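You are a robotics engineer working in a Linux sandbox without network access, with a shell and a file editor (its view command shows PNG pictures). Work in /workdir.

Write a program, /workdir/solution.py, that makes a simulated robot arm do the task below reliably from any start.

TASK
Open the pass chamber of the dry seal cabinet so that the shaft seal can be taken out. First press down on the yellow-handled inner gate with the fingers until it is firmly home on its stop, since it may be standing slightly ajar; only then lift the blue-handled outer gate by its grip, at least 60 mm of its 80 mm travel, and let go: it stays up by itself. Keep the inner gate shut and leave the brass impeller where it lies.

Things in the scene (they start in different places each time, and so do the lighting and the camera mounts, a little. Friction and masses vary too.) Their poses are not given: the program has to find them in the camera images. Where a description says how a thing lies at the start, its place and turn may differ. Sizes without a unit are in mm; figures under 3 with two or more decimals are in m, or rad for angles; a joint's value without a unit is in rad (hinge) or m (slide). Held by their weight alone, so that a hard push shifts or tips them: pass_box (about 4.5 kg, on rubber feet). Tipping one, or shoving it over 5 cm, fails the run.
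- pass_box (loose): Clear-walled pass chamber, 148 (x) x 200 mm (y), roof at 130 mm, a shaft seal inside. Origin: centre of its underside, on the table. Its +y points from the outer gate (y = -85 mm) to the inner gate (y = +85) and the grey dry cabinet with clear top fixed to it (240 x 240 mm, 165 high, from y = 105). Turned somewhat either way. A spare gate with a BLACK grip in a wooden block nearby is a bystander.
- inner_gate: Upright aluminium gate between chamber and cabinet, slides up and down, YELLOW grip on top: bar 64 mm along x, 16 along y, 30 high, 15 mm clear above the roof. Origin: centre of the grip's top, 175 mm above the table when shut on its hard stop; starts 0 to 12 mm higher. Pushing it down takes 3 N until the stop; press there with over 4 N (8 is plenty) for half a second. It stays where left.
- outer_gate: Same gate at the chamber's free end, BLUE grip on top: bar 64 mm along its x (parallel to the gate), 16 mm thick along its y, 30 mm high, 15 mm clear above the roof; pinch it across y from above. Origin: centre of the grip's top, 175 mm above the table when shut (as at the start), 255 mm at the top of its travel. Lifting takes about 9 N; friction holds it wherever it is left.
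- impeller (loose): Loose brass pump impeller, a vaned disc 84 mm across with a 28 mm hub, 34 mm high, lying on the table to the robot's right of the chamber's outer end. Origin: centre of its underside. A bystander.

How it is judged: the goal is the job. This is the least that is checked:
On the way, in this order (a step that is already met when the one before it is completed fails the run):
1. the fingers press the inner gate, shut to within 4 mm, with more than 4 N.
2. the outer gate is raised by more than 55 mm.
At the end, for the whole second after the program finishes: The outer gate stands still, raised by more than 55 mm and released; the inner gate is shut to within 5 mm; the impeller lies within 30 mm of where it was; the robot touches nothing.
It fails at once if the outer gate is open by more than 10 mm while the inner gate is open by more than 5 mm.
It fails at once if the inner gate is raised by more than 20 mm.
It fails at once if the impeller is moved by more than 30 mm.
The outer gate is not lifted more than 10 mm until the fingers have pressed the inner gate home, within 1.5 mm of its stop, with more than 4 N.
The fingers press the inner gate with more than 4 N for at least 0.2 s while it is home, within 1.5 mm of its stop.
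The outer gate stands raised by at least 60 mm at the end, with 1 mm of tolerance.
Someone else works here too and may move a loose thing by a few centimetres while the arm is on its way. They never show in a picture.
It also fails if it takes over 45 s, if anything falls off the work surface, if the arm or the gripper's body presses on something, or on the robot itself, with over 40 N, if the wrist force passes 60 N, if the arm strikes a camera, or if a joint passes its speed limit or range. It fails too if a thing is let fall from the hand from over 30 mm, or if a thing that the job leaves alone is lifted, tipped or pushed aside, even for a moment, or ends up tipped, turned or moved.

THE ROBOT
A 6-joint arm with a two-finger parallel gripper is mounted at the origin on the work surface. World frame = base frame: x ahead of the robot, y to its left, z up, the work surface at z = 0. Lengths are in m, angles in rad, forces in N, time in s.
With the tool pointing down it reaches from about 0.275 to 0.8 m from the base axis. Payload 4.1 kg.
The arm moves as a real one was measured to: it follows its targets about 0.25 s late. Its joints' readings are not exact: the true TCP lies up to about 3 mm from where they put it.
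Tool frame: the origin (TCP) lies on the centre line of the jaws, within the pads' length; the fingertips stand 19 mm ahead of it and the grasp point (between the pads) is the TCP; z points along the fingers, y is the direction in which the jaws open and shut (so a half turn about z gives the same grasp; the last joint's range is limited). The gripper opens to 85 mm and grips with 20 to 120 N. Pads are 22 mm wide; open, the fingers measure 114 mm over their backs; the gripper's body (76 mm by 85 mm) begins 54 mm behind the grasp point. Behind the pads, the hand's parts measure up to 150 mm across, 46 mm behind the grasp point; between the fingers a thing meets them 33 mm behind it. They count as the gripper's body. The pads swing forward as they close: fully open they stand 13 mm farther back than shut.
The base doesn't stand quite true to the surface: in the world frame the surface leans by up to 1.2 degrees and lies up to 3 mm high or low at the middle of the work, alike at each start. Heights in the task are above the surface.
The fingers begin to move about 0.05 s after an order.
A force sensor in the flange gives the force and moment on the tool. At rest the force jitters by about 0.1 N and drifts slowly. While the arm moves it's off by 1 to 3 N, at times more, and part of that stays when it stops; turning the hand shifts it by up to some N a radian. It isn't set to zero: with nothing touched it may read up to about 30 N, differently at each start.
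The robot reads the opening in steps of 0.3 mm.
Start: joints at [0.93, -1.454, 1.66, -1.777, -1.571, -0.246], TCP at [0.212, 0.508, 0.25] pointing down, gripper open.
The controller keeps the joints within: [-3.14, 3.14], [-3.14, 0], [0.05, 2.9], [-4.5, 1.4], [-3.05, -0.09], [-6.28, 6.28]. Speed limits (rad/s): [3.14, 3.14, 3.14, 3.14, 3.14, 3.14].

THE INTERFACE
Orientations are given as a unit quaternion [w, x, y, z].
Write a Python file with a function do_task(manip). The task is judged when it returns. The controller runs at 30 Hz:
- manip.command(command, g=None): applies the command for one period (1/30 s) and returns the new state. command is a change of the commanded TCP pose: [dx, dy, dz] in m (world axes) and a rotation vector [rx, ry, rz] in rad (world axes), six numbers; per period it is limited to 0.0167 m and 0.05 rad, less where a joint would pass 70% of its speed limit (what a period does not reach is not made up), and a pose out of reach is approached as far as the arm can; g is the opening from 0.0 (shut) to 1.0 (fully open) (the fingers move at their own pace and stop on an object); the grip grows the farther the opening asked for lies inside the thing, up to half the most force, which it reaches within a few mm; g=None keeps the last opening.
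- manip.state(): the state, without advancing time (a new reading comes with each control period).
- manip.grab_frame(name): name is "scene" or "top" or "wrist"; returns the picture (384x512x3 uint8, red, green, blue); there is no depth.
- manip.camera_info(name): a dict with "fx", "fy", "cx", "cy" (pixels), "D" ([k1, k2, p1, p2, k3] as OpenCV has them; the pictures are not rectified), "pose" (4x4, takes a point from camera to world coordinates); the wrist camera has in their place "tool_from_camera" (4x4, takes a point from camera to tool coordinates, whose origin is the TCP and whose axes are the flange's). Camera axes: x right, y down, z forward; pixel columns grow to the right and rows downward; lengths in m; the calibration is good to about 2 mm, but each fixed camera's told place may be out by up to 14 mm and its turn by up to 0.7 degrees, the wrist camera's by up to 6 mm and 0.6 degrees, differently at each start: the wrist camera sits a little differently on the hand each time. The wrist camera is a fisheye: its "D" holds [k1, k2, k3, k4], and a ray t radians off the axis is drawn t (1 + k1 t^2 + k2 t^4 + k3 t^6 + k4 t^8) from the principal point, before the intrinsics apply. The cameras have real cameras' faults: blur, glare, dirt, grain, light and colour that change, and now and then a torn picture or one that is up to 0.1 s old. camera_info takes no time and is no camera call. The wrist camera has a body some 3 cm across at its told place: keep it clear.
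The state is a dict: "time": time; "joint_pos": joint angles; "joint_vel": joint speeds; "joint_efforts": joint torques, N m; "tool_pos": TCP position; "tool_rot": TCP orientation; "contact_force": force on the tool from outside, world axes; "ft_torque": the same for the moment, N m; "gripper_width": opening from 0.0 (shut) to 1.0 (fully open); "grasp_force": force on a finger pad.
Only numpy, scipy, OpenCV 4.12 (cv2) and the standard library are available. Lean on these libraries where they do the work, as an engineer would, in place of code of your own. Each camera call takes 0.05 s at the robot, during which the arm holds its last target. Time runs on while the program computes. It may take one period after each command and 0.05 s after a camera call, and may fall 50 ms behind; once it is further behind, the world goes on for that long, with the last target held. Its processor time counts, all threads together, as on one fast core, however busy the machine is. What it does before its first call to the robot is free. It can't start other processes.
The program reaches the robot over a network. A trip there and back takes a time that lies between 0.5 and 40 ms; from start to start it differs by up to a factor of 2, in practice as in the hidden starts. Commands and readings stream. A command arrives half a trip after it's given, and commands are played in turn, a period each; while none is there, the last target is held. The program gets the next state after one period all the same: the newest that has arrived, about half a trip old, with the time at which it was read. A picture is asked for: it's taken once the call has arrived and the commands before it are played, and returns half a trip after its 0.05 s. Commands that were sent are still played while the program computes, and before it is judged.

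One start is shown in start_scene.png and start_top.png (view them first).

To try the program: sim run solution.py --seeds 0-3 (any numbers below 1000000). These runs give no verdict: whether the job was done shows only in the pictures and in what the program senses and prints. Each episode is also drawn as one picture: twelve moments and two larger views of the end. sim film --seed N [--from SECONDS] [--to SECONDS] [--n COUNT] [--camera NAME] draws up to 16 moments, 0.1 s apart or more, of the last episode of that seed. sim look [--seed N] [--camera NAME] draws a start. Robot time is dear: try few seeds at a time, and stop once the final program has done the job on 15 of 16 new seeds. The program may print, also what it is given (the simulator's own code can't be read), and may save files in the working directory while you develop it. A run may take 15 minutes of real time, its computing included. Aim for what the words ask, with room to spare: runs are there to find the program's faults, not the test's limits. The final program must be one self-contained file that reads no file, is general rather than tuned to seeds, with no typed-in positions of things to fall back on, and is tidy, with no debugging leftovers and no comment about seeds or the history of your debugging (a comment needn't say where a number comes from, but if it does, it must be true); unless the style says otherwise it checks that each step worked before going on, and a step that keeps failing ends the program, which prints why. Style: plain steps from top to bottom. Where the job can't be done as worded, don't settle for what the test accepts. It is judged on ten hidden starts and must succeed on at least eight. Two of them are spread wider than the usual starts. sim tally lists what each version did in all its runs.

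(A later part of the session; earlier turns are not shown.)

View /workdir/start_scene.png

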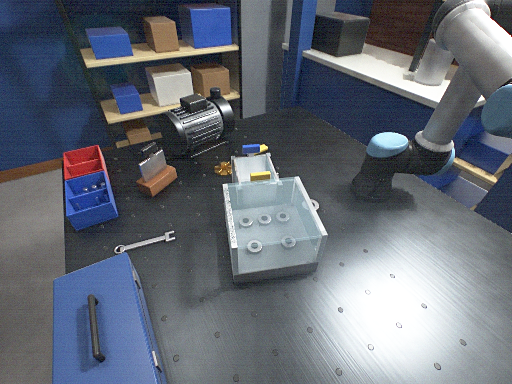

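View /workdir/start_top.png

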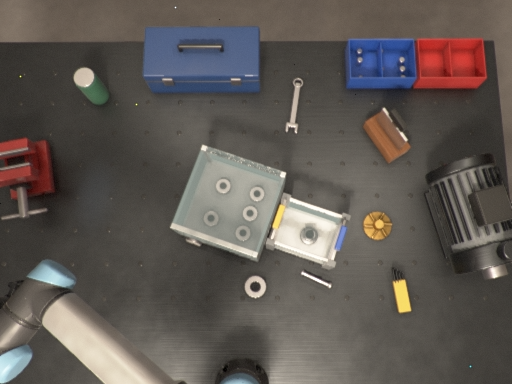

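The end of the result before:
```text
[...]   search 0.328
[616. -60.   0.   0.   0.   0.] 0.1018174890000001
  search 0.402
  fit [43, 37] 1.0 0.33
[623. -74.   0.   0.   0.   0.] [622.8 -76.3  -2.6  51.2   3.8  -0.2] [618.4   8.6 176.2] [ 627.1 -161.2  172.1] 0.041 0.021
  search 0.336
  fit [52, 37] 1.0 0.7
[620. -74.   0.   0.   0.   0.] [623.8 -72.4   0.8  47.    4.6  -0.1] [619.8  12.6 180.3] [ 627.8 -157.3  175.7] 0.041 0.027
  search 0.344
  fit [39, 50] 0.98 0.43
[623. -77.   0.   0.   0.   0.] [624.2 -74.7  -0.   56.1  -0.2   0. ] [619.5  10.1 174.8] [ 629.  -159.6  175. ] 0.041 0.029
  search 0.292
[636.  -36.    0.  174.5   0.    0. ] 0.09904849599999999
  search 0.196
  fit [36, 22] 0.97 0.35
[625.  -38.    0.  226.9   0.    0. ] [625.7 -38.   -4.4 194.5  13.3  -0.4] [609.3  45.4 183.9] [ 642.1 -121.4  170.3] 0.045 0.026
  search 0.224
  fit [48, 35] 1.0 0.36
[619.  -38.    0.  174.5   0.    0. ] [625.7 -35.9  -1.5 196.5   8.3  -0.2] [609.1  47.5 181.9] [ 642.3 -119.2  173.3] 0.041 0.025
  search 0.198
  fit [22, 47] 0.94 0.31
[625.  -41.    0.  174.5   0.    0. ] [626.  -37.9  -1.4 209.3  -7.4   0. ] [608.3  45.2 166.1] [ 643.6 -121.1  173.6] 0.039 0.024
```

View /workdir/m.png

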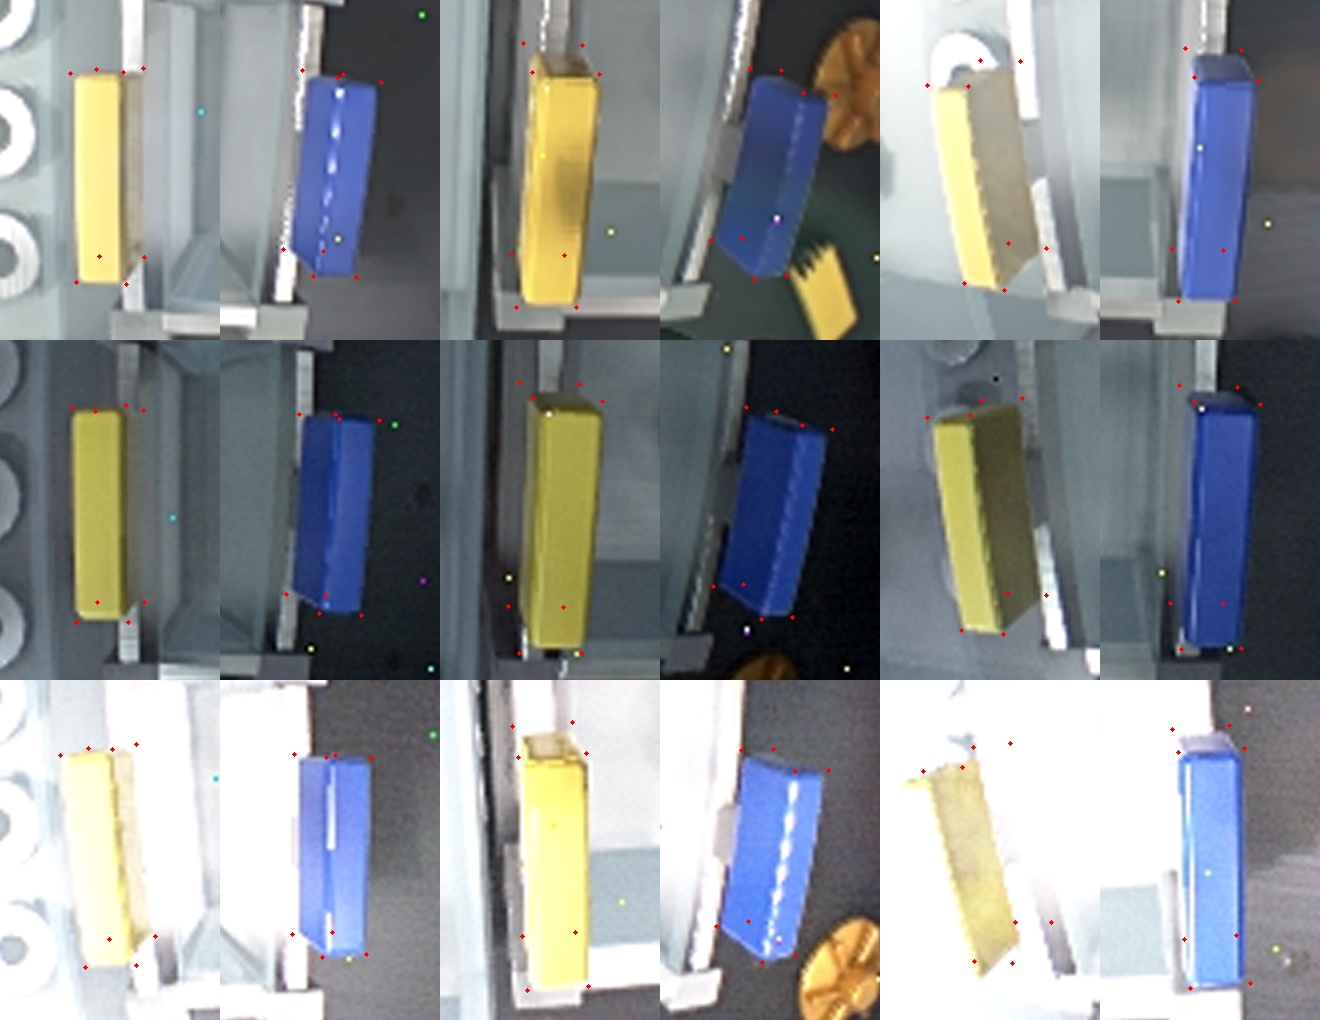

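```bash
cd /workdir; cat > solution.py <<'E'
"""Press the pass chamber's inner gate home, then lift its outer gate and let go.

The top camera finds the chamber roughly, the wrist camera closely; both contacts are
guided by the force sensor.
"""
import itertools

import cv2
import numpy as np
from scipy.ndimage import map_coordinates
from scipy.optimize import least_squares
from scipy.spatial.transform import Rotation

# The pass chamber (m)
GRIP_SIZE = np.array([0.064, 0.016, 0.030])
GRIP_TOP = 0.175        # height of a shut gate's grip
GATE_Y = 0.085          # the gates stand this far either side of the chamber's centre
MOST_AJAR = 0.012
INNER, OUTER = 0, 1

# The robot (m, s)
PERIOD = 1 / 30
FULL_OPENING = 0.085
FINGERTIP = 0.019       # how far the shut fingertips stand ahead of the TCP

# The job (m, N)
HOVER = 0.060           # TCP above a grip while looking at it
PINCH_DEPTH = 0.011     # TCP below the top of the grip it holds
PRESS_FORCE = 11.0
LIFT = 0.072
LEAST_LIFT = 0.063
TRIES = 3

UP = np.array([0.0, 0.0, 1.0])
STILL = np.zeros(3)


class StepFailed(Exception):
    """A step did not work; the message says why."""


# ---------------------------------------------------------------- seeing

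class Box:
    """Pose of the pass chamber, and how far each of its gates is raised."""

    def __init__(self, x, y, z, yaw, inner_lift=0.0, outer_lift=0.0):
        self.values = np.array([x, y, z, yaw, inner_lift, outer_lift])
        self.origin, self.yaw, self.lift = self.values[:3], yaw, self.values[4:]
        self.along = np.array([np.cos(yaw), np.sin(yaw), 0.0])
        self.across = np.cross(UP, self.along)

    def grip(self, gate):
        """Centre of the top of a gate's grip."""
        side = GATE_Y if gate == INNER else -GATE_Y
        return self.origin + side * self.across + (GRIP_TOP + self.lift[gate]) * UP

    def corners(self, gate):
        """A grip's corners; each odd one is on top, and the one before it lies below it."""
        unit = np.array(list(itertools.product((-0.5, 0.5), (-0.5, 0.5), (-1.0, 0.0))))
        return self.grip(gate) + (unit * GRIP_SIZE) @ np.array([self.along, self.across, UP])


class View:
    """A new picture as maps of yellowness and blueness, with the camera that took it."""

    def __init__(self, manip, camera):
        picture, info, state = manip.grab_frame(camera), manip.camera_info(camera), manip.state()
        if camera == "wrist":
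            tool = np.eye(4)
            tool[:3, :3] = Rotation.from_quat(state["tool_rot"], scalar_first=True).as_matrix()
            tool[:3, 3] = state["tool_pos"]
            pose, self.project = tool @ info["tool_from_camera"], cv2.fisheye.projectPoints
        else:
            pose, self.project = np.asarray(info["pose"]), cv2.projectPoints
        self.axes, self.place = pose[:3, :3], pose[:3, 3]
        self.K = np.array([[info["fx"], 0, info["cx"]], [0, info["fy"], info["cy"]], [0, 0, 1]])
        self.D = np.asarray(info["D"], float)
        smooth = cv2.GaussianBlur(cv2.medianBlur(picture, 3).astype(np.float32), (0, 0), 0.7)
        r, g, b = cv2.split(smooth)
        level = smooth.max(axis=2) + 40
        self.colour = [(np.minimum(r, g) - b) / level, (b - np.maximum(r, g)) / level]

    def to_camera(self, points):
        return (points - self.place) @ self.axes

    def pixels(self, points):
        rays = self.to_camera(points).reshape(-1, 1, 3)
        uv = self.project(rays, np.zeros(3), np.zeros(3), self.K, self.D)[0]
        return uv.reshape(*points.shape[:-1], 2)


def search(view, centre, reach, yaws, cell):
    """Match a yellow and a blue bar, a chamber's length apart, in the plane of the grips."""
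    x, y = np.meshgrid(*[np.arange(c - reach - 0.12, c + reach + 0.12, cell) for c in centre])
    uv = view.pixels(np.dstack([x, y, np.full_like(x, GRIP_TOP - 0.007)])).astype(np.float32)
    maps = [cv2.remap(colour, uv, None, cv2.INTER_LINEAR) for colour in view.colour]
    in_reach = np.maximum(abs(x - centre[0]), abs(y - centre[1])) <= reach
    half = round(0.045 / cell)
    kx, ky = np.meshgrid(*[np.arange(-half, half + 1) * cell] * 2)
    best_score, best = 0.07, None
    for yaw in yaws:
        c, s = np.cos(yaw), np.sin(yaw)
        along, across = abs(kx * c + ky * s), abs(ky * c - kx * s)
        bar = (along < 0.030) & (across < 0.008)
        flanks = (along < 0.035) & (across > 0.016) & (across < 0.028)
        kernel = bar / bar.sum() - flanks / flanks.sum()
        scores = []
        for colour, side in zip(maps, (GATE_Y, -GATE_Y)):
            shift = np.array([[1, 0, side * s / cell], [0, 1, -side * c / cell]])
            scores.append(cv2.warpAffine(cv2.filter2D(colour, -1, kernel), shift, x.shape[::-1]))
        score = np.sqrt(np.clip(scores, 0, None).prod(axis=0)) * in_reach
        peak = np.unravel_index(score.argmax(), score.shape)
        if score[peak] > best_score:
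            best_score, best = score[peak], Box(x[peak], y[peak], 0.0, yaw)
    return best


def colour_edges(view, box, gate, reach):
    """Find a grip's colour edge within reach pixels of where it is expected.

    Returns, for each point found, the two corners whose edge it lies on, and its ray.
    """
    corners = box.corners(gate)
    steps = np.arange(-reach, reach + 0.25, 0.5)[:, None]
    faces = {(1, 3): -box.along, (3, 7): box.across, (7, 5): box.along, (5, 1): -box.across}
    ends, found = [], []
    for (a, b), face in faces.items():
        # A side face shows its colour only when well in view; then its lower edge counts.
        sight = view.place - (corners[a] + corners[b]) / 2
        facing = face @ sight / np.linalg.norm(sight)
        if facing > 0.4:
            a, b = a - 1, b - 1
        elif facing > 0.3:
            continue
        start, end, beyond = view.pixels(np.array([corners[a], corners[b], corners[a] + 0.001 * face]))
        length = np.linalg.norm(end - start)
        outward = np.array([end[1] - start[1], start[0] - end[0]]) / length
        outward *= np.sign(outward @ (beyond - start))
        share = np.linspace(0.2, 0.8, max(3, int(length / 3)))[:, None]
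        probes = view.pixels(corners[a] + share * (corners[b] - corners[a]))[:, None] + steps * outward
        profiles = map_coordinates(view.colour[gate], [probes[..., 1], probes[..., 0]], order=1)
        for probe, fall in zip(probes[:, 2:-2], profiles[:, :-4] - profiles[:, 4:]):
            if fall.max() > 0.04:
                ends.append((a, b))
                found.append(np.average(probe, axis=0, weights=np.clip(fall - 0.7 * fall.max(), 0, None)))
    if len(found) < 12:
        return None
    flat = cv2.fisheye.undistortPoints(np.array(found)[:, None], view.K, view.D)[:, 0]
    rays = np.c_[flat, np.ones(len(flat))]
    return np.array(ends), rays / np.linalg.norm(rays, axis=1, keepdims=True)


def fit(view, guess, spread):
    """Fit both grips to a wrist picture; spread is how far out each guessed value may be."""
    def misfit(values, edges):
        trial, errors = Box(*values), []
        for gate, (ends, rays) in enumerate(edges):
            corners = view.to_camera(trial.corners(gate))
            normals = np.cross(corners[ends[:, 0]], corners[ends[:, 1]])
            errors.append(view.K[0, 0] * np.sum(normals * rays, axis=1) / np.linalg.norm(normals, axis=1))
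        return np.concatenate(errors + [(values - guess.values) / spread])

    box = guess
    for reach in (8, 5, 3.5):
        edges = [colour_edges(view, box, gate, reach) for gate in (INNER, OUTER)]
        if None in edges:
            return None
        result = least_squares(misfit, box.values, args=(edges,), loss="soft_l1",
                               x_scale="jac", ftol=1e-4, max_nfev=30)
        box = Box(*result.x)
    pixel_errors = result.fun[:-len(spread)]
    return box if np.mean(abs(pixel_errors) < 1.5) > 0.75 else None


# ---------------------------------------------------------------- moving

class Arm:
    """Keeps track of the commanded pose and of the force sensor's zero."""

    def __init__(self, manip):
        self.manip = manip
        self.state = manip.state()
        self.target = np.array(self.state["tool_pos"])
        self.rotation = Rotation.from_quat(self.state["tool_rot"], scalar_first=True)
        self.zero = np.array(self.state["contact_force"])

    @property
    def position(self):
        return np.array(self.state["tool_pos"])

    @property
    def force(self):
        return self.state["contact_force"] - self.zero

    @property
    def opening(self):
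        return self.state["gripper_width"] * FULL_OPENING

    def step(self, shift=STILL, turn=STILL, opening=None):
        share = None if opening is None else opening / FULL_OPENING
        self.state = self.manip.command(np.r_[shift, turn], share)
        self.target = self.target + shift
        self.rotation = Rotation.from_rotvec(turn) * self.rotation

    def wait(self, seconds, opening=None):
        for _ in range(round(seconds / PERIOD)):
            self.step(opening=opening)

    def tare(self):
        readings = []
        for _ in range(5):
            self.step()
            readings.append(self.state["contact_force"])
        self.zero = np.mean(readings, axis=0)

    def move(self, goal, yaw=None, speed=0.25, opening=None):
        """Move smoothly through free space, fingers down, and wait for the arm to arrive."""
        shift, turn = goal - self.target, STILL
        if yaw is not None:
            turn = (Rotation.from_euler("xz", [np.pi, yaw]) * self.rotation.inv()).as_rotvec()
        seconds = max(np.linalg.norm(shift) / speed, np.linalg.norm(turn) / 0.8, 0.3)
        progress = (1 - np.cos(np.linspace(0, np.pi, int(seconds / PERIOD) + 1))) / 2
        for part in np.diff(progress):
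            self.step(part * shift, part * turn, opening)
        self.wait(0.2)
        for _ in range(45):
            self.step()
            if np.linalg.norm(self.position - goal) < 0.0006:
                return
        raise StepFailed(f"the arm did not reach {goal.round(3)}")

    def back_off(self, height):
        """Open the fingers and rise straight up to the given height."""
        self.move(np.r_[self.target[:2], height], speed=0.1, opening=FULL_OPENING)


# ---------------------------------------------------------------- the steps

def find_box(arm):
    """Find the chamber anywhere in front of the robot with the top camera."""
    for _ in range(5):
        box = search(View(arm.manip, "top"), (0.55, 0.0), 0.28, np.radians(np.arange(-70, 71, 5)), 0.004)
        if box is not None:
            return box
        arm.wait(0.2)
    raise StepFailed("the top camera does not show the two grips")


def look(arm, box):
    """Locate the chamber, with its outer gate shut, near where it was last seen."""
    view = View(arm.manip, "wrist")
    rough = search(view, box.origin[:2], 0.09, box.yaw + np.radians(np.arange(-24, 25, 3)), 0.003)
    if rough is None:
        return None
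    return fit(view, rough, np.array([0.02, 0.02, 0.002, 0.1, 0.004, 0.0005]))


def hover_over(arm, box, gate):
    """Go above a grip and look again until the picture confirms where it is."""
    sidestep = 0.0
    for attempt in range(7):
        above = np.r_[box.grip(gate)[:2], GRIP_TOP + HOVER]
        arm.move(above - sidestep * box.along, box.yaw, opening=FULL_OPENING)
        seen = look(arm, box)
        if seen is None:
            sidestep = 0.03 * (attempt % 3 + 1)     # another viewpoint escapes glare
            continue
        change = np.linalg.norm((seen.grip(gate) - box.grip(gate))[:2])
        box = seen
        if change < 0.005:
            return box
    raise StepFailed("the wrist camera gives no steady view of the two grips")


def press_home(arm, box):
    """Press the inner gate's grip with the shut fingertips until it stands on its stop."""
    home = box.origin[2] + GRIP_TOP + FINGERTIP
    arm.wait(0.3, opening=0.0)
    arm.move(np.r_[box.grip(INNER)[:2], home + MOST_AJAR + 0.008], box.yaw, speed=0.06)
    arm.tare()

    while arm.force[2] < 0.7 * PRESS_FORCE:
        if arm.position[2] < home - 0.012:
            raise StepFailed("the fingers met no stop under the yellow grip")
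        arm.step(-0.005 * PERIOD * UP)
    arm.step(0.5 * (arm.position - arm.target)[2] * UP)

    heights = []
    for _ in range(120):
        arm.step(np.clip(0.0001 * (arm.force[2] - PRESS_FORCE), -0.003, 0.003) * PERIOD * UP)
        heights = heights + [arm.position[2]] if arm.force[2] > 0.7 * PRESS_FORCE else []
        if len(heights) >= 24 and np.ptp(heights[-24:]) < 0.0004:
            break
    else:
        raise StepFailed("the inner gate did not come to rest under a firm press")
    if abs(heights[-1] - home) > 0.010:
        raise StepFailed(f"the press ended {1000 * (heights[-1] - home):+.0f} mm from the gate's shut height")
    print(f"inner gate pressed with {arm.force[2]:.1f} N, {1000 * (heights[-1] - home):+.1f} mm from the expected height")
    return heights[-1] - FINGERTIP


def shut_inner_gate(arm, box):
    """Press the inner gate home; returns the chamber's pose and the felt height of a shut grip."""
    for _ in range(TRIES):
        box = hover_over(arm, box, INNER)
        try:
            shut_top = press_home(arm, box)
        except StepFailed as reason:
            print(reason)
            shut_top = None
        pressed = arm.position
        arm.move(arm.target + 0.015 * UP, speed=0.06)
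        arm.back_off(GRIP_TOP + HOVER)
        box = hover_over(arm, box, INNER)
        miss = box.grip(INNER) - pressed
        if shut_top is not None and abs(miss @ box.across) < 0.007 and abs(miss @ box.along) < 0.02:
            return box, shut_top
        print("the press on the yellow grip is not confirmed")
    raise StepFailed("the inner gate could not be pressed home")


def give_way(arm):
    """The level step that eases a sideways force on the hand."""
    return np.clip(0.0001 * arm.force * (1, 1, 0), -0.004, 0.004) * PERIOD


def pinch(arm, box, top):
    """Straddle the blue grip, centre the jaws on it by touch, and close them."""
    thickness = GRIP_SIZE[1]
    arm.move(np.r_[box.grip(OUTER)[:2], top + 0.018], box.yaw, speed=0.08)
    arm.tare()
    while arm.target[2] > top - PINCH_DEPTH:
        arm.step(-0.025 * PERIOD * UP)
        if np.linalg.norm(arm.force) > 8:
            raise StepFailed("the fingers met something on the way down")
    arm.wait(0.6, opening=thickness + 0.022)
    arm.tare()

    for opening in np.arange(thickness + 0.022, thickness, -0.012 * PERIOD):
        arm.step(opening=opening)
        push = arm.force @ box.across
        if abs(push) > 2.0:
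            offset = np.sign(push) * max(arm.opening - thickness, 0.0) / 2
            print(f"jaws centred by {1000 * offset:+.1f} mm")
            arm.move(arm.target + offset * box.across)
            break
    for opening in np.arange(arm.opening, thickness - 0.008, -0.012 * PERIOD):
        arm.step(give_way(arm), opening=opening)
    for _ in range(9):
        arm.step(give_way(arm))
    if abs(arm.opening - thickness) > 0.004 or arm.state["grasp_force"] < 15:
        raise StepFailed(f"no hold on the blue grip: jaws at {1000 * arm.opening:.0f} mm")


def pull_up(arm, distance):
    """Raise the held gate, following its guides."""
    goal = arm.target[2] + distance
    speed = 0.0
    while arm.position[2] < goal - 0.001:
        speed = min(speed + 0.002, 0.03, 4 * (goal - arm.target[2]))
        arm.step(speed * PERIOD * UP + give_way(arm))
        if np.linalg.norm(arm.force) > 30:
            arm.step(np.clip(arm.position - arm.target, -0.009, 0.009))
            raise StepFailed("the outer gate resists too much")


def measure_lift(arm, box):
    """See how far the outer gate stands raised; the chamber's pose is already known."""
    spread = np.array([0.001, 0.001, 0.0005, 0.01, 0.002, 0.02])
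    for attempt in range(4):
        above = np.r_[box.grip(OUTER)[:2], GRIP_TOP + LIFT + HOVER]
        arm.move(above - 0.02 * attempt * box.along)
        view = View(arm.manip, "wrist")
        for lift in np.linspace(LIFT, 0.0, 7):
            seen = fit(view, Box(*box.origin, box.yaw, 0.0, lift), spread)
            if seen is not None:
                return seen.lift[OUTER]
    raise StepFailed("the wrist camera does not show how far the outer gate is raised")


def open_outer_gate(arm, box, shut_top):
    """Lift the outer gate, let go, and see that it stays up."""
    lift = 0.0
    for _ in range(TRIES):
        if lift < 0.005:
            box = hover_over(arm, box, OUTER)
        try:
            pinch(arm, box, shut_top + lift)
        except StepFailed as reason:
            print(reason)
            arm.back_off(GRIP_TOP + lift + HOVER)
            continue
        try:
            pull_up(arm, LIFT - lift)
        except StepFailed as reason:
            print(reason)
        arm.wait(0.5, opening=FULL_OPENING)
        arm.back_off(GRIP_TOP + LIFT + HOVER)
        lift = measure_lift(arm, box)
        print(f"outer gate seen raised by {1000 * lift:.0f} mm")
        if lift >= LEAST_LIFT:
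            return
    raise StepFailed("the outer gate could not be raised far enough")


def do_task(manip):
    arm = Arm(manip)
    try:
        box = find_box(arm)
        box, shut_top = shut_inner_gate(arm, box)
        open_outer_gate(arm, box, shut_top)
        print("done")
    except StepFailed as reason:
        print(f"stopped: {reason}")
E
cat > tail.py <<'E'

import pickle, time
_do=do_task
class Spy:
    def __init__(s,m): s.m=m; s.log=[]; s.pics=[]; s.P=np.array(m.state()['tool_pos'])
    def command(s,c,g=None):
        st=s.m.command(c,g); s.P=s.P+c[:3]; s.log.append((s.P,g,st)); return st
    def state(s): return s.m.state()
    def camera_info(s,n): return s.m.camera_info(n)
    def grab_frame(s,n):
        p=s.m.grab_frame(n); s.pics.append((n,p,s.m.camera_info(n),s.m.state())); return p
_fit=fit
def fit(v,g,sp):
    b=_fit(v,g,sp); print('  fit',None if b is None else (b.values*1e3).round(1)); return b
def do_task(m):
    np.set_printoptions(suppress=True)
    s=Spy(m)
    try: _do(s)
    finally:
        n='/workdir/data/r_%d.pkl'%(time.time()*1000%1e9); print(n); pickle.dump((s.log,s.pics),open(n,'wb'))
E
cat solution.py tail.py > dev.py; sim run dev.py --seeds 0
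cat > lg.py <<'E'
import pickle,sys,numpy as np
np.set_printoptions(precision=1,suppress=True,linewidth=150)
L,_=pickle.load(open(sys.argv[1],'rb')); a,b,k=map(float,sys.argv[2:5])
for P,g,s in L[::int(k)]:
    if a<=s['time']<=b: print('%.2f'%s['time'],P*1e3,(s['tool_pos']-P)*1e3,s['contact_force'],'%.1f %.1f'%(s['gripper_width']*85,s['grasp_force']))
E
python3 lg.py $(ls -t data/r_*|head -1) 5 45 3
```

```text
seed 0: ran (28.42 s, 0.51 s of it while the program computed)
  peaks (forces smoothed over 0.04 s; joint_speed as a share of its limit): {'wrist_N': 12.42, 'joint_speed': 0.24}
  printed:
      fit [625.2 -36.7  -1.7 196.1   7.6  -0.1]
      fit [624.8 -37.2  -2.5 199.4   6.3  -0.2]
    inner gate pressed with 10.6 N, -1.6 mm from the expected height
      fit [625.7 -36.6  -2.1 195.   -0.5  -0.1]
      fit [626.2 -38.1  -1.7 206.1 -18.2  -0. ]
    jaws centred by +2.4 mm
      fit [625.8 -37.6  -1.8 215.  -24.   70.4]
    outer gate seen raised by 70 mm
    done
    /workdir/data/r_214547919.pkl
seed 0 drawn, picture: /workdir/pics/film_5_0.png
1 run
5.03 [607.9  46.1 211.5] [0.1 0.1 3.2] [  9.8   3.2 -13.3] 0.0 0.0
5.12 [607.9  46.1 211.5] [0.  0.  1.5] [  9.2   3.1 -13.4] 0.0 0.0
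5.22 [607.9  46.1 211.5] [0.  0.  0.7] [  9.8   2.9 -12.7] 0.0 0.0
5.33 [607.9  46.1 211.5] [0.  0.  0.3] [  9.9   3.2 -13.3] 0.0 0.0
5.42 [607.9  46.1 211.5] [0.  0.  0.1] [  9.7   3.1 -13. ] 0.0 0.0
5.53 [607.9  46.1 211. ] [0.  0.  0.6] [  9.8   2.9 -12.9] 0.0 0.0
5.62 [607.9  46.1 210.5] [0.  0.  0.9] [  9.6   3.4 -12.9] 0.0 0.0
5.72 [607.9  46.1 210. ] [0.  0.  1.1] [ 10.2   2.8 -12.8] 0.0 0.0
5.83 [607.9  46.1 209.5] [0.  0.  1.2] [  9.9   3.3 -13.1] 0.0 0.0
5.92 [607.9  46.1 209. ] [0.  0.  1.2] [ 10.3   3.2 -12.9] 0.0 0.0
6.03 [607.9  46.1 208.5] [-0.   0.   1.2] [ 10.    3.6 -12.9] 0.0 0.0
6.12 [607.9  46.1 208. ] [-0.   0.   1.2] [  9.9   3.7 -13.4] 0.0 0.0
6.22 [607.9  46.1 207.5] [-0.   0.   1.2] [ 10.    3.  -13.5] 0.0 0.0
6.33 [607.9  46.1 207. ] [-0.   0.   1.2] [  9.9   3.3 -13. ] 0.0 0.0
6.42 [607.9  46.1 206.5] [-0.   0.   1.2] [  9.8   3.3 -13.3] 0.0 0.0
6.53 [607.9  46.1 206. ] [-0.   0.   1.2] [  9.8   3.1 -13.2] 0.0 0.0
6.62 [607.9  46.1 205.5] [-0.   0.   1.3] [  9.5   3.5 -12.8] 0.0 0.0
6.72 [607.9  46.1 205. ] [-0.   0.   1.3] [ 10.3   3.7 -12.9] 0.0 0.0
6.83 [607.9  46.1 204.5] [-0.   0.   1.2] [  9.9   3.7 -13.1] 0.0 0.0
6.92 [607.9  46.1 204. ] [-0.   0.   1.3] [  9.5   4.  -12.9] 0.0 0.0
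7.03 [607.9  46.1 203.5] [-0.   0.   1.2] [  9.7   3.3 -13.4] 0.0 0.0
7.12 [607.9  46.1 203. ] [-0.   0.   1.2] [  9.4   3.6 -12.7] 0.0 0.0
7.22 [607.9  46.1 202.5] [-0.   0.   1.3] [  9.9   3.8 -13. ] 0.0 0.0
7.33 [607.9  46.1 202. ] [-0.   0.   1.2] [ 10.3   3.4 -13.2] 0.0 0.0
7.42 [607.9  46.1 201.5] [-0.   0.   1.2] [  9.8   3.3 -13.5] 0.0 0.0
7.53 [607.9  46.1 201. ] [-0.   0.   1.2] [ 10.5   3.4 -13.2] 0.0 0.0
7.62 [607.9  46.1 200.5] [-0.   0.   1.2] [ 10.3   3.7 -13.6] 0.0 0.0
7.72 [607.9  46.1 200. ] [-0.   0.   1.2] [ 10.1   3.7 -13.5] 0.0 0.0
7.83 [607.9  46.1 199.5] [-0.   0.   1.3] [ 10.3   3.7 -13.3] 0.0 0.0
7.92 [607.9  46.1 199. ] [-0.   0.   1.2] [ 10.4   3.8 -12.9] 0.0 0.0
8.03 [607.9  46.1 198.5] [ 0.  -0.   1.3] [  9.7   3.2 -10.5] -0.0 1.3
8.12 [607.9  46.1 198. ] [ 0.  -0.   1.4] [  8.9   3.7 -10.2] -0.0 1.3
8.22 [607.9  46.1 197.5] [ 0.  -0.   1.5] [ 8.7  3.3 -9.9] -0.0 1.3
8.32 [607.9  46.1 197. ] [ 0.  -0.   1.5] [ 8.6  2.5 -9.8] -0.0 1.3
8.43 [607.9  46.1 196.5] [ 0.  -0.   1.5] [  8.5   3.  -10. ] -0.0 1.3
8.53 [607.9  46.1 196. ] [ 0.  -0.   1.5] [  8.5   3.2 -10.3] -0.0 1.3
8.62 [607.9  46.1 195.5] [ 0.  -0.   1.4] [  8.6   2.6 -10.6] -0.0 1.3
8.72 [607.9  46.1 195. ] [ 0.  -0.   1.4] [  8.8   3.1 -10.2] -0.0 1.3
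8.82 [607.9  46.1 194.5] [ 0.  -0.   1.5] [  8.5   3.2 -10.7] -0.0 1.3
8.93 [607.9  46.1 194. ] [ 0.  -0.   1.5] [  8.4   3.  -10. ] -0.0 1.3
9.03 [607.9  46.1 193.5] [ 0.  -0.   1.4] [  8.1   2.5 -10.2] -0.0 1.3
9.12 [607.9  46.1 193. ] [-0.  -0.1  1.4] [  8.1   2.7 -10.1] -0.0 1.3
9.22 [607.9  46.1 192.5] [-0.  -0.1  1.4] [  8.    2.4 -10.3] -0.0 1.3
9.32 [607.9  46.1 192. ] [-0.  -0.1  1.4] [  8.4   2.9 -10. ] -0.0 1.3
9.43 [607.9  46.1 191.5] [-0.  -0.1  1.4] [  8.2   2.7 -10.2] -0.0 1.3
9.53 [607.9  46.1 191. ] [-0.  -0.1  1.4] [  8.7   2.6 -10.7] -0.0 1.3
9.62 [607.9  46.1 190.5] [-0.  -0.1  1.4] [  8.6   2.6 -10.1] -0.0 1.3
9.72 [607.9  46.1 190. ] [-0.  -0.1  1.4] [  8.1   2.1 -10.7] -0.0 1.3
9.82 [607.9  46.1 189.5] [-0.  -0.1  1.4] [  8.6   2.1 -10.3] 0.0 1.3
9.93 [607.9  46.1 189. ] [-0.  -0.1  1.4] [ 8.5  2.2 -9.9] 0.0 1.3
10.03 [607.9  46.1 188.5] [-0.  -0.1  1.5] [ 6.6  2.2 -7.3] -0.0 3.0
10.12 [607.9  46.1 189.2] [ 0.  -0.1  0.7] [ 4.3  2.8 -2. ] -0.0 5.4
10.22 [607.9  46.1 189.2] [ 0.  -0.1  0.7] [ 4.   2.6 -1.6] 0.0 5.5
10.32 [607.9  46.1 189.2] [ 0.  -0.1  0.7] [ 4.2  2.6 -2.1] 0.0 5.2
10.43 [607.9  46.1 189.2] [ 0.  -0.1  0.7] [ 4.7  2.4 -2.5] 0.0 5.0
10.53 [607.9  46.1 189.1] [ 0.  -0.1  0.8] [ 4.5  2.4 -2.8] 0.0 4.9
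10.62 [607.9  46.1 189.1] [ 0.  -0.1  0.8] [ 4.5  2.5 -2.6] 0.0 4.9
10.72 [607.9  46.1 189.1] [ 0.  -0.1  0.8] [ 4.4  2.3 -2.9] 0.0 4.9
10.82 [607.9  46.1 189.1] [ 0.  -0.1  0.8] [ 4.5  2.4 -2.7] 0.0 5.0
10.93 [607.9  46.1 189.6] [ 0.  -0.1  0.3] [ 4.4  2.5 -2.7] 0.0 5.0
11.03 [607.9  46.1 195.3] [ 0.  -0.1 -5.4] [ 5.7  2.4 -5.5] -0.0 3.5
11.12 [607.9  46.1 202.4] [ -0.1  -0.  -11.4] [  9.5   2.8 -13.6] 0.0 0.0
11.22 [607.9  46.1 204.1] [-0.   0.  -9.4] [  9.9   3.4 -13.4] 0.0 0.0
11.32 [607.9  46.1 204.1] [ 0.1 -0.  -5.1] [  9.    2.8 -13.6] 0.0 0.0
11.43 [607.9  46.1 204.1] [ 0.1 -0.  -2.5] [ 10.2   2.8 -14.1] 0.0 0.0
11.53 [607.9  46.1 204.1] [ 0.   0.  -1.1] [  9.8   3.4 -13.6] 0.0 0.0
11.62 [607.9  46.1 204.1] [ 0.   0.  -0.5] [  9.7   3.5 -13. ] 0.0 0.0
11.72 [607.9  46.1 211.8] [-0.   0.  -7.9] [ 10.2   3.3 -13.2] 4.8 0.0
11.82 [607.9  46.1 227.3] [ -0.1   0.  -21.6] [  9.6   3.1 -13.9] 19.4 0.0
11.93 [607.9  46.1 235. ] [ -0.    0.  -22.5] [ 10.5   2.6 -13.3] 34.4 0.0
12.03 [607.9  46.1 235. ] [  0.2  -0.  -13.2] [  9.9   2.4 -13.5] 49.0 0.0
12.12 [607.9  46.1 235. ] [ 0.2 -0.  -6.6] [ 10.5   2.9 -13.2] 63.7 0.0
12.22 [607.9  46.1 235. ] [ 0.1 -0.  -3.1] [  9.7   3.6 -13. ] 77.4 0.0
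12.32 [607.9  46.1 235. ] [ 0.1 -0.  -1.4] [  9.5   4.1 -13.2] 85.0 0.0
12.43 [607.9  46.1 235. ] [ 0.   0.  -0.6] [  9.6   3.7 -13.6] 85.0 0.0
12.53 [607.9  46.1 235. ] [ 0.  -0.  -0.3] [ 10.    3.6 -13.4] 85.0 0.0
12.62 [607.9  46.1 235. ] [-0.   0.  -0.1] [ 10.2   3.6 -13.3] 85.0 0.0
12.72 [607.9  46.1 235. ] [-0.   0.  -0.1] [ 10.1   3.8 -13.3] 85.0 0.0
12.82 [607.9  46.1 235. ] [-0.  0. -0.] [ 10.3   3.7 -13.4] 85.0 0.0
12.93 [607.9  46.1 235. ] [-0.  0. -0.] [ 10.2   3.6 -13.4] 85.0 0.0
13.17 [608.2  45.1 235. ] [-0.2  1.  -0. ] [ 10.3   3.8 -13.2] 85.0 0.0
13.27 [611.2  30.3 235. ] [-3.2 15.6  0. ] [  9.7   3.9 -13.6] 85.0 0.0
13.37 [617.3   0.8 235. ] [-8.4 41.1  0.1] [  9.7   4.9 -13.6] 85.0 0.0
13.47 [625.1 -36.9 235. ] [-13.3  66.    0.1] [  8.6   5.1 -12.5] 85.0 0.0
13.57 [632.8 -74.6 235. ] [-15.8  80.8   0.1] [  8.9   5.  -13.5] 85.0 0.0
13.67 [ 638.9 -104.1  235. ] [-15.   80.    0.2] [ 10.3   4.1 -13. ] 85.0 0.0
13.77 [ 642. -119.  235.] [-11.2  62.6   0.2] [  9.3   2.6 -11.4] 85.0 0.0
13.87 [ 642.2 -120.   235. ] [-5.9 35.9  0.1] [  8.7   2.4 -13.1] 85.0 0.0
13.97 [ 642.2 -120.   235. ] [-2.8 17.9  0. ] [  9.    2.5 -11.8] 85.0 0.0
14.07 [ 642.2 -120.   235. ] [-1.3  8.4 -0. ] [  9.9   3.4 -12.6] 85.0 0.0
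14.17 [ 642.2 -120.   235. ] [-0.6  3.8 -0. ] [  9.9   3.5 -12.4] 85.0 0.0
14.27 [ 642.2 -120.   235. ] [-0.3  1.7 -0. ] [  9.4   3.  -13.2] 85.0 0.0
14.37 [ 642.2 -120.   235. ] [-0.1  0.8 -0. ] [  9.7   3.5 -13.2] 85.0 0.0
14.60 [ 642.2 -120.   234.6] [-0.   0.1  0.4] [  9.9   3.4 -13.1] 85.0 0.0
14.70 [ 642.4 -120.2  229. ] [-0.2  0.2  5.9] [  9.9   3.1 -13.1] 85.0 0.0
14.80 [ 642.7 -120.5  218.3] [-0.4  0.4 15.2] [  9.9   3.1 -12.4] 85.0 0.0
14.90 [ 643.1 -120.8  205.6] [-0.6  0.6 23.1] [  9.3   2.9 -12.9] 85.0 0.0
15.00 [ 643.4 -121.1  194.9] [-0.6  0.7 25.5] [  9.4   3.  -13.4] 85.0 0.0
15.10 [ 643.6 -121.3  189.3] [-0.5  0.5 21.1] [  9.5   4.4 -12.4] 85.0 0.0
15.20 [ 643.6 -121.3  188.9] [-0.3  0.3 12.2] [ 10.1   2.8 -13.2] 85.0 0.0
15.30 [ 643.6 -121.3  188.9] [-0.2  0.2  6. ] [  9.8   3.  -13.6] 85.0 0.0
15.40 [ 643.6 -121.3  188.9] [-0.1  0.1  2.8] [  9.7   3.2 -13.3] 85.0 0.0
15.50 [ 643.6 -121.3  188.9] [-0.   0.   1.3] [  9.7   3.  -13. ] 85.0 0.0
15.60 [ 643.6 -121.3  188.9] [-0.   0.   0.6] [ 10.1   2.6 -13. ] 85.0 0.0
15.70 [ 643.6 -121.3  188.9] [-0.   0.   0.3] [ 10.4   3.5 -13. ] 85.0 0.0
15.80 [ 643.6 -121.3  188.1] [-0.  0.  1.] [ 10.4   3.6 -13.3] 85.0 0.0
15.90 [ 643.6 -121.3  185.6] [0.  0.  3.3] [ 10.3   3.7 -13.2] 85.0 0.0
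16.00 [ 643.6 -121.3  183.1] [0.  0.  4.8] [ 10.    3.7 -12.6] 85.0 0.0
16.10 [ 643.6 -121.3  180.6] [ 0.  -0.   5.6] [ 10.3   3.6 -12.9] 85.0 0.0
16.20 [ 643.6 -121.3  178.1] [ 0.  -0.   5.9] [ 10.    2.9 -13.3] 85.0 0.0
16.30 [ 643.6 -121.3  175.6] [0.  0.  6.1] [  9.9   2.8 -13.2] 85.0 0.0
16.40 [ 643.6 -121.3  173.1] [ 0.  -0.   6.2] [  9.1   2.9 -13.1] 85.0 0.0
16.50 [ 643.6 -121.3  170.6] [0.  0.  6.2] [ 10.4   3.7 -13.2] 85.0 0.0
16.60 [ 643.6 -121.3  168.1] [ 0.  -0.   6.2] [  9.7   3.5 -12.8] 85.0 0.0
16.70 [ 643.6 -121.3  165.6] [ 0.  -0.   6.2] [  9.2   3.9 -13.1] 85.0 0.0
16.80 [ 643.6 -121.3  163.1] [ 0.  -0.   6.2] [ 10.3   3.4 -13.3] 85.0 0.0
16.90 [ 643.6 -121.3  160.6] [ 0.  -0.   6.2] [ 10.9   3.1 -12.8] 85.0 0.0
17.00 [ 643.6 -121.3  159.7] [0.  0.  4.6] [ 10.1   2.8 -12.9] 84.4 0.0
17.10 [ 643.6 -121.3  159.7] [-0.   0.   2.4] [ 10.4   3.7 -12.6] 71.7 0.0
17.20 [ 643.6 -121.3  159.7] [-0.   0.   1.1] [  9.9   3.2 -13.3] 57.6 0.0
17.30 [ 643.6 -121.3  159.7] [-0.   0.   0.5] [  9.7   3.1 -13.3] 42.4 0.0
17.40 [ 643.6 -121.3  159.7] [-0.   0.   0.2] [  9.6   2.8 -13.1] 37.9 0.0
17.50 [ 643.6 -121.3  159.7] [-0.   0.   0.1] [  9.6   2.5 -13.3] 37.9 0.0
17.60 [ 643.6 -121.3  159.7] [-0.   0.   0.1] [  9.6   2.4 -13.7] 37.9 0.0
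17.70 [ 643.6 -121.3  159.7] [-0.  0.  0.] [  9.6   2.6 -13.6] 37.9 0.0
17.80 [ 643.6 -121.3  159.7] [-0.  0.  0.] [  9.5   3.  -13.6] 37.9 0.0
17.90 [ 643.6 -121.3  159.7] [-0.  0.  0.] [  9.5   2.8 -13.5] 36.6 0.0
18.00 [ 643.6 -121.3  159.7] [-0.  0.  0.] [  9.7   2.9 -13.4] 35.4 0.0
18.10 [ 643.6 -121.3  159.7] [-0.  0.  0.] [  9.7   2.6 -13.6] 34.4 0.0
18.20 [ 643.6 -121.3  159.7] [-0.  0.  0.] [  9.6   2.8 -13.7] 33.1 0.0
18.30 [ 643.6 -121.3  159.7] [-0.  0.  0.] [  9.9   2.6 -13.5] 31.9 0.0
18.40 [ 643.6 -121.3  159.7] [-0.  0.  0.] [  9.8   2.7 -13.6] 30.6 0.0
18.50 [ 643.6 -121.3  159.7] [-0.  0.  0.] [  9.5   2.4 -13.5] 29.3 0.0
18.60 [ 643.6 -121.3  159.7] [-0.  0.  0.] [  9.4   2.7 -13.3] 28.3 0.0
18.70 [ 643.6 -121.3  159.7] [-0.  0.  0.] [  9.8   2.6 -13.6] 27.1 0.0
18.80 [ 643.6 -121.3  159.7] [-0.  0.  0.] [  9.6   2.6 -13.9] 25.8 0.0
18.90 [ 643.6 -121.3  159.7] [-0.  0.  0.] [  9.6   2.6 -13.7] 24.5 0.0
19.00 [ 643.6 -121.3  159.7] [-0.  0.  0.] [  9.5   2.4 -13.5] 23.6 0.0
19.10 [ 643.6 -121.3  159.7] [-0.  0.  0.] [  9.8   2.6 -13.6] 22.3 0.0
19.20 [ 643.6 -121.3  159.7] [-0.  0.  0.] [  9.8   2.5 -13.5] 21.0 0.0
19.30 [ 643.5 -121.   159.7] [ 0.   0.1 -0. ] [  7.8   6.2 -12.1] 20.1 1.7
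19.40 [ 643.3 -120.   159.7] [ 0.2 -0.9  0. ] [  8.2   5.1 -12.7] 20.1 1.4
19.50 [ 643.1 -119.1  159.7] [ 0.4 -1.6  0. ] [  9.6   3.3 -13.3] 20.1 0.1
19.60 [ 643.1 -119.   159.7] [ 0.2 -1.2 -0. ] [ 10.4   3.7 -13.3] 20.1 0.0
19.70 [ 643.1 -119.   159.7] [ 0.1 -0.6  0. ] [ 10.    3.4 -13.1] 20.1 0.0
19.80 [ 643.1 -119.   159.7] [ 0.1 -0.3  0. ] [ 10.    3.7 -12.7] 20.1 0.0
19.90 [ 643.1 -119.   159.7] [ 0.  -0.1  0. ] [  9.7   3.4 -12.9] 19.4 0.0
20.00 [ 643.1 -119.   159.7] [ 0.  -0.1  0. ] [ 10.    3.5 -12.8] 18.5 0.0
20.10 [ 643.1 -119.   159.7] [-0. -0.  0.] [  9.8   3.5 -12.7] 17.2 0.0
20.20 [ 643.1 -119.   159.7] [-0.  0.  0.] [  9.2   5.  -11.2] 15.9 8.3
20.30 [ 643.1 -118.9  159.7] [-0.   0.   0.1] [  8.3   5.8 -10.7] 15.3 38.8
20.40 [ 643.1 -118.9  159.7] [0.  0.  0.1] [  8.2   5.3 -11.6] 15.3 58.4
20.50 [ 643.1 -118.9  159.7] [ 0.  -0.   0.1] [  8.7   5.2 -11.6] 15.3 58.4
20.60 [ 643.1 -118.9  159.7] [ 0.  -0.   0.1] [  8.9   4.9 -11.6] 15.3 58.4
20.70 [ 643.  -118.8  159.7] [ 0.  -0.   0.1] [  8.9   4.9 -11.8] 15.3 58.4
20.80 [ 643.  -118.8  159.7] [ 0.  -0.1  0.1] [  9.2   4.6 -11.8] 15.3 58.4
20.90 [ 643.  -118.8  159.7] [ 0.  -0.1  0.1] [  9.3   4.5 -11.9] 15.3 58.4
21.00 [ 643.  -118.8  159.7] [ 0.  -0.1  0.1] [  9.1   4.2 -11.9] 15.3 58.4
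21.10 [ 643.  -118.8  159.7] [ 0.  -0.1  0.1] [  9.2   4.3 -11.8] 15.3 58.4
21.20 [ 643.  -118.7  160.1] [ 0.  -0.1 -0.3] [  9.4   4.2 -12.1] 15.3 58.4
21.30 [ 643.  -118.7  161.1] [ 0.  -0.1 -1.2] [ 10.3   4.1 -14. ] 15.3 58.4
21.40 [ 643.  -118.7  162.7] [-0.1 -0.1 -2.7] [ 12.8   3.3 -19.3] 15.0 58.5
21.50 [ 643.1 -118.7  164.9] [-0.1 -0.1 -4.5] [ 14.    3.  -22.2] 15.0 58.5
21.60 [ 643.1 -118.7  167.7] [-0.1 -0.1 -6. ] [ 14.3   2.8 -22.2] 15.0 58.5
21.70 [ 643.2 -118.7  170.7] [-0.2 -0.1 -7.1] [ 13.2   2.8 -22.3] 15.0 58.5
21.80 [ 643.2 -118.7  173.7] [-0.2 -0.  -7.7] [ 13.6   3.7 -22. ] 15.0 58.5
21.90 [ 643.2 -118.7  176.7] [-0.2 -0.  -7.9] [ 12.9   3.4 -21.8] 15.0 58.5
22.00 [ 643.3 -118.7  179.7] [-0.2 -0.  -8.1] [ 12.3   4.  -21.8] 15.0 58.6
22.10 [ 643.3 -118.7  182.7] [-0.2  0.  -8.2] [ 12.4   3.5 -21.7] 15.0 58.6
22.20 [ 643.3 -118.6  185.7] [-0.2  0.  -8.2] [ 12.2   4.4 -22.8] 15.0 58.6
22.30 [ 643.4 -118.6  188.7] [-0.2  0.  -8.2] [ 12.6   4.7 -22.2] 15.0 58.6
22.40 [ 643.4 -118.6  191.7] [-0.2  0.1 -8.3] [ 11.7   5.1 -22.1] 15.0 58.6
22.50 [ 643.4 -118.6  194.7] [-0.2  0.1 -8.3] [ 12.    4.6 -22.1] 15.0 58.6
22.60 [ 643.4 -118.6  197.7] [-0.2  0.1 -8.3] [ 11.1   4.9 -22. ] 15.0 58.6
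22.70 [ 643.4 -118.5  200.7] [-0.2  0.1 -8.3] [ 12.1   5.  -22.4] 15.0 58.6
22.80 [ 643.5 -118.5  203.7] [-0.2  0.1 -8.3] [ 11.9   5.8 -22.4] 15.0 58.6
22.90 [ 643.5 -118.5  206.7] [-0.2  0.1 -8.3] [ 11.8   5.6 -22. ] 15.0 58.7
23.00 [ 643.5 -118.5  209.7] [-0.2  0.1 -8.3] [ 11.1   4.5 -21.7] 15.0 58.7
23.10 [ 643.5 -118.4  212.7] [-0.2  0.1 -8.3] [ 11.4   5.6 -22. ] 15.0 58.7
23.20 [ 643.5 -118.4  215.7] [-0.2  0.1 -8.3] [ 10.3   6.1 -22.1] 15.0 58.7
23.30 [ 643.6 -118.4  218.7] [-0.2  0.1 -8.3] [ 11.9   5.8 -21.8] 15.0 58.7
23.40 [ 643.6 -118.3  221.7] [-0.2  0.1 -8.3] [ 11.7   5.5 -22.1] 15.0 58.7
23.50 [ 643.6 -118.3  224.7] [-0.2  0.2 -8.3] [ 11.5   6.2 -22.5] 15.0 58.7
23.60 [ 643.6 -118.3  227.2] [-0.2  0.2 -7.8] [ 12.3   5.3 -22.5] 15.0 58.7
23.70 [ 643.6 -118.2  228.8] [-0.2  0.2 -6.5] [ 10.7   5.7 -21.6] 15.0 58.7
23.80 [ 643.7 -118.2  229.8] [-0.2  0.2 -5.1] [ 11.8   5.9 -22.4] 15.0 58.7
23.90 [ 643.7 -118.2  230.5] [-0.2  0.2 -3.8] [ 11.6   5.9 -22.5] 15.0 58.7
24.00 [ 643.7 -118.2  230.9] [-0.2  0.1 -2.9] [ 11.    5.3 -22.6] 15.0 58.7
24.10 [ 643.7 -118.1  231.2] [-0.2  0.1 -2.2] [ 11.7   5.3 -22.6] 15.0 58.7
24.20 [ 643.7 -118.1  231.4] [-0.2  0.1 -1.8] [ 11.7   4.9 -22.1] 15.0 58.7
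24.30 [ 643.8 -118.1  231.5] [-0.2  0.1 -1.5] [ 11.7   4.6 -22.2] 15.0 58.8
24.40 [ 643.8 -118.1  231.6] [-0.2  0.1 -1.2] [ 11.4   4.3 -21.9] 15.0 58.8
24.50 [ 643.8 -118.   231.6] [-0.2  0.1 -1.1] [ 11.1   4.1 -22. ] 15.0 58.8
24.60 [ 643.8 -118.   231.7] [-0.2  0.1 -1. ] [ 11.1   4.6 -21.8] 15.0 58.8
24.70 [ 643.8 -118.   231.7] [-0.2  0.  -1. ] [ 10.6   4.5 -22.1] 15.0 58.8
24.80 [ 643.8 -118.   231.7] [-0.2  0.  -0.9] [ 10.9   3.5 -21.6] 15.6 27.2
24.90 [ 643.8 -118.   231.7] [-0.  -0.  -0.1] [  9.5   3.3 -13.2] 29.6 0.0
25.00 [ 643.8 -118.   231.7] [-0. -0. -0.] [  9.4   3.3 -13.4] 44.6 0.0
25.10 [ 643.8 -118.   231.7] [-0. -0. -0.] [  9.5   3.  -13.4] 59.2 0.0
25.20 [ 643.8 -118.   231.7] [-0.  0.  0.] [  9.7   3.3 -13.5] 73.3 0.0
25.30 [ 643.8 -118.   233.2] [-0.   0.  -1.5] [  9.7   3.2 -13.4] 84.7 0.0
25.40 [ 643.8 -118.   240.9] [-0.   0.  -8.9] [ 10.    3.  -13.6] 85.0 0.0
25.50 [ 643.8 -118.   253.7] [ -0.1   0.  -19.3] [  9.9   3.5 -13.7] 85.0 0.0
25.60 [ 643.8 -118.   269.3] [ -0.    0.  -28.7] [ 10.5   2.5 -14.4] 85.0 0.0
25.70 [ 643.8 -118.   285. ] [  0.1  -0.  -34.1] [  8.9   2.8 -12.9] 85.0 0.0
25.80 [ 643.8 -118.   297.8] [  0.3  -0.1 -33.9] [  9.1   3.2 -14.4] 85.0 0.0
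25.90 [ 643.8 -118.   305.5] [  0.4  -0.2 -27.8] [ 10.1   3.5 -14. ] 85.0 0.0
26.00 [ 643.8 -118.   307. ] [  0.4  -0.2 -17.2] [  9.4   3.6 -12.6] 85.0 0.0
26.10 [ 643.8 -118.   307. ] [ 0.3 -0.1 -8.7] [ 10.1   2.9 -11.8] 85.0 0.0
26.20 [ 643.8 -118.   307. ] [ 0.2 -0.1 -4.1] [  9.2   2.7 -13.9] 85.0 0.0
26.30 [ 643.8 -118.   307. ] [ 0.1 -0.  -1.9] [ 10.    3.5 -14.2] 85.0 0.0
26.40 [ 643.8 -118.   307. ] [ 0.  -0.  -0.9] [  9.6   2.9 -13.4] 85.0 0.0
26.50 [ 643.8 -118.1  307. ] [ 0.   0.1 -0.4] [  9.4   3.1 -13.1] 85.0 0.0
26.60 [ 643.7 -119.4  307. ] [ 0.1  1.3 -0.2] [  9.3   2.9 -13.4] 85.0 0.0
26.70 [ 643.6 -120.9  307. ] [ 0.2  2.5 -0.1] [  9.5   3.4 -13.6] 85.0 0.0
26.80 [ 643.6 -121.3  307. ] [ 0.2  2.1 -0. ] [  9.8   2.9 -13.3] 85.0 0.0
26.90 [ 643.6 -121.3  307. ] [ 0.1  1.1 -0. ] [  9.4   2.9 -13.4] 85.0 0.0
27.00 [ 643.6 -121.3  307. ] [ 0.   0.6 -0. ] [  9.4   3.7 -13.1] 85.0 0.0
```

View /workdir/pics/film_5_0.png

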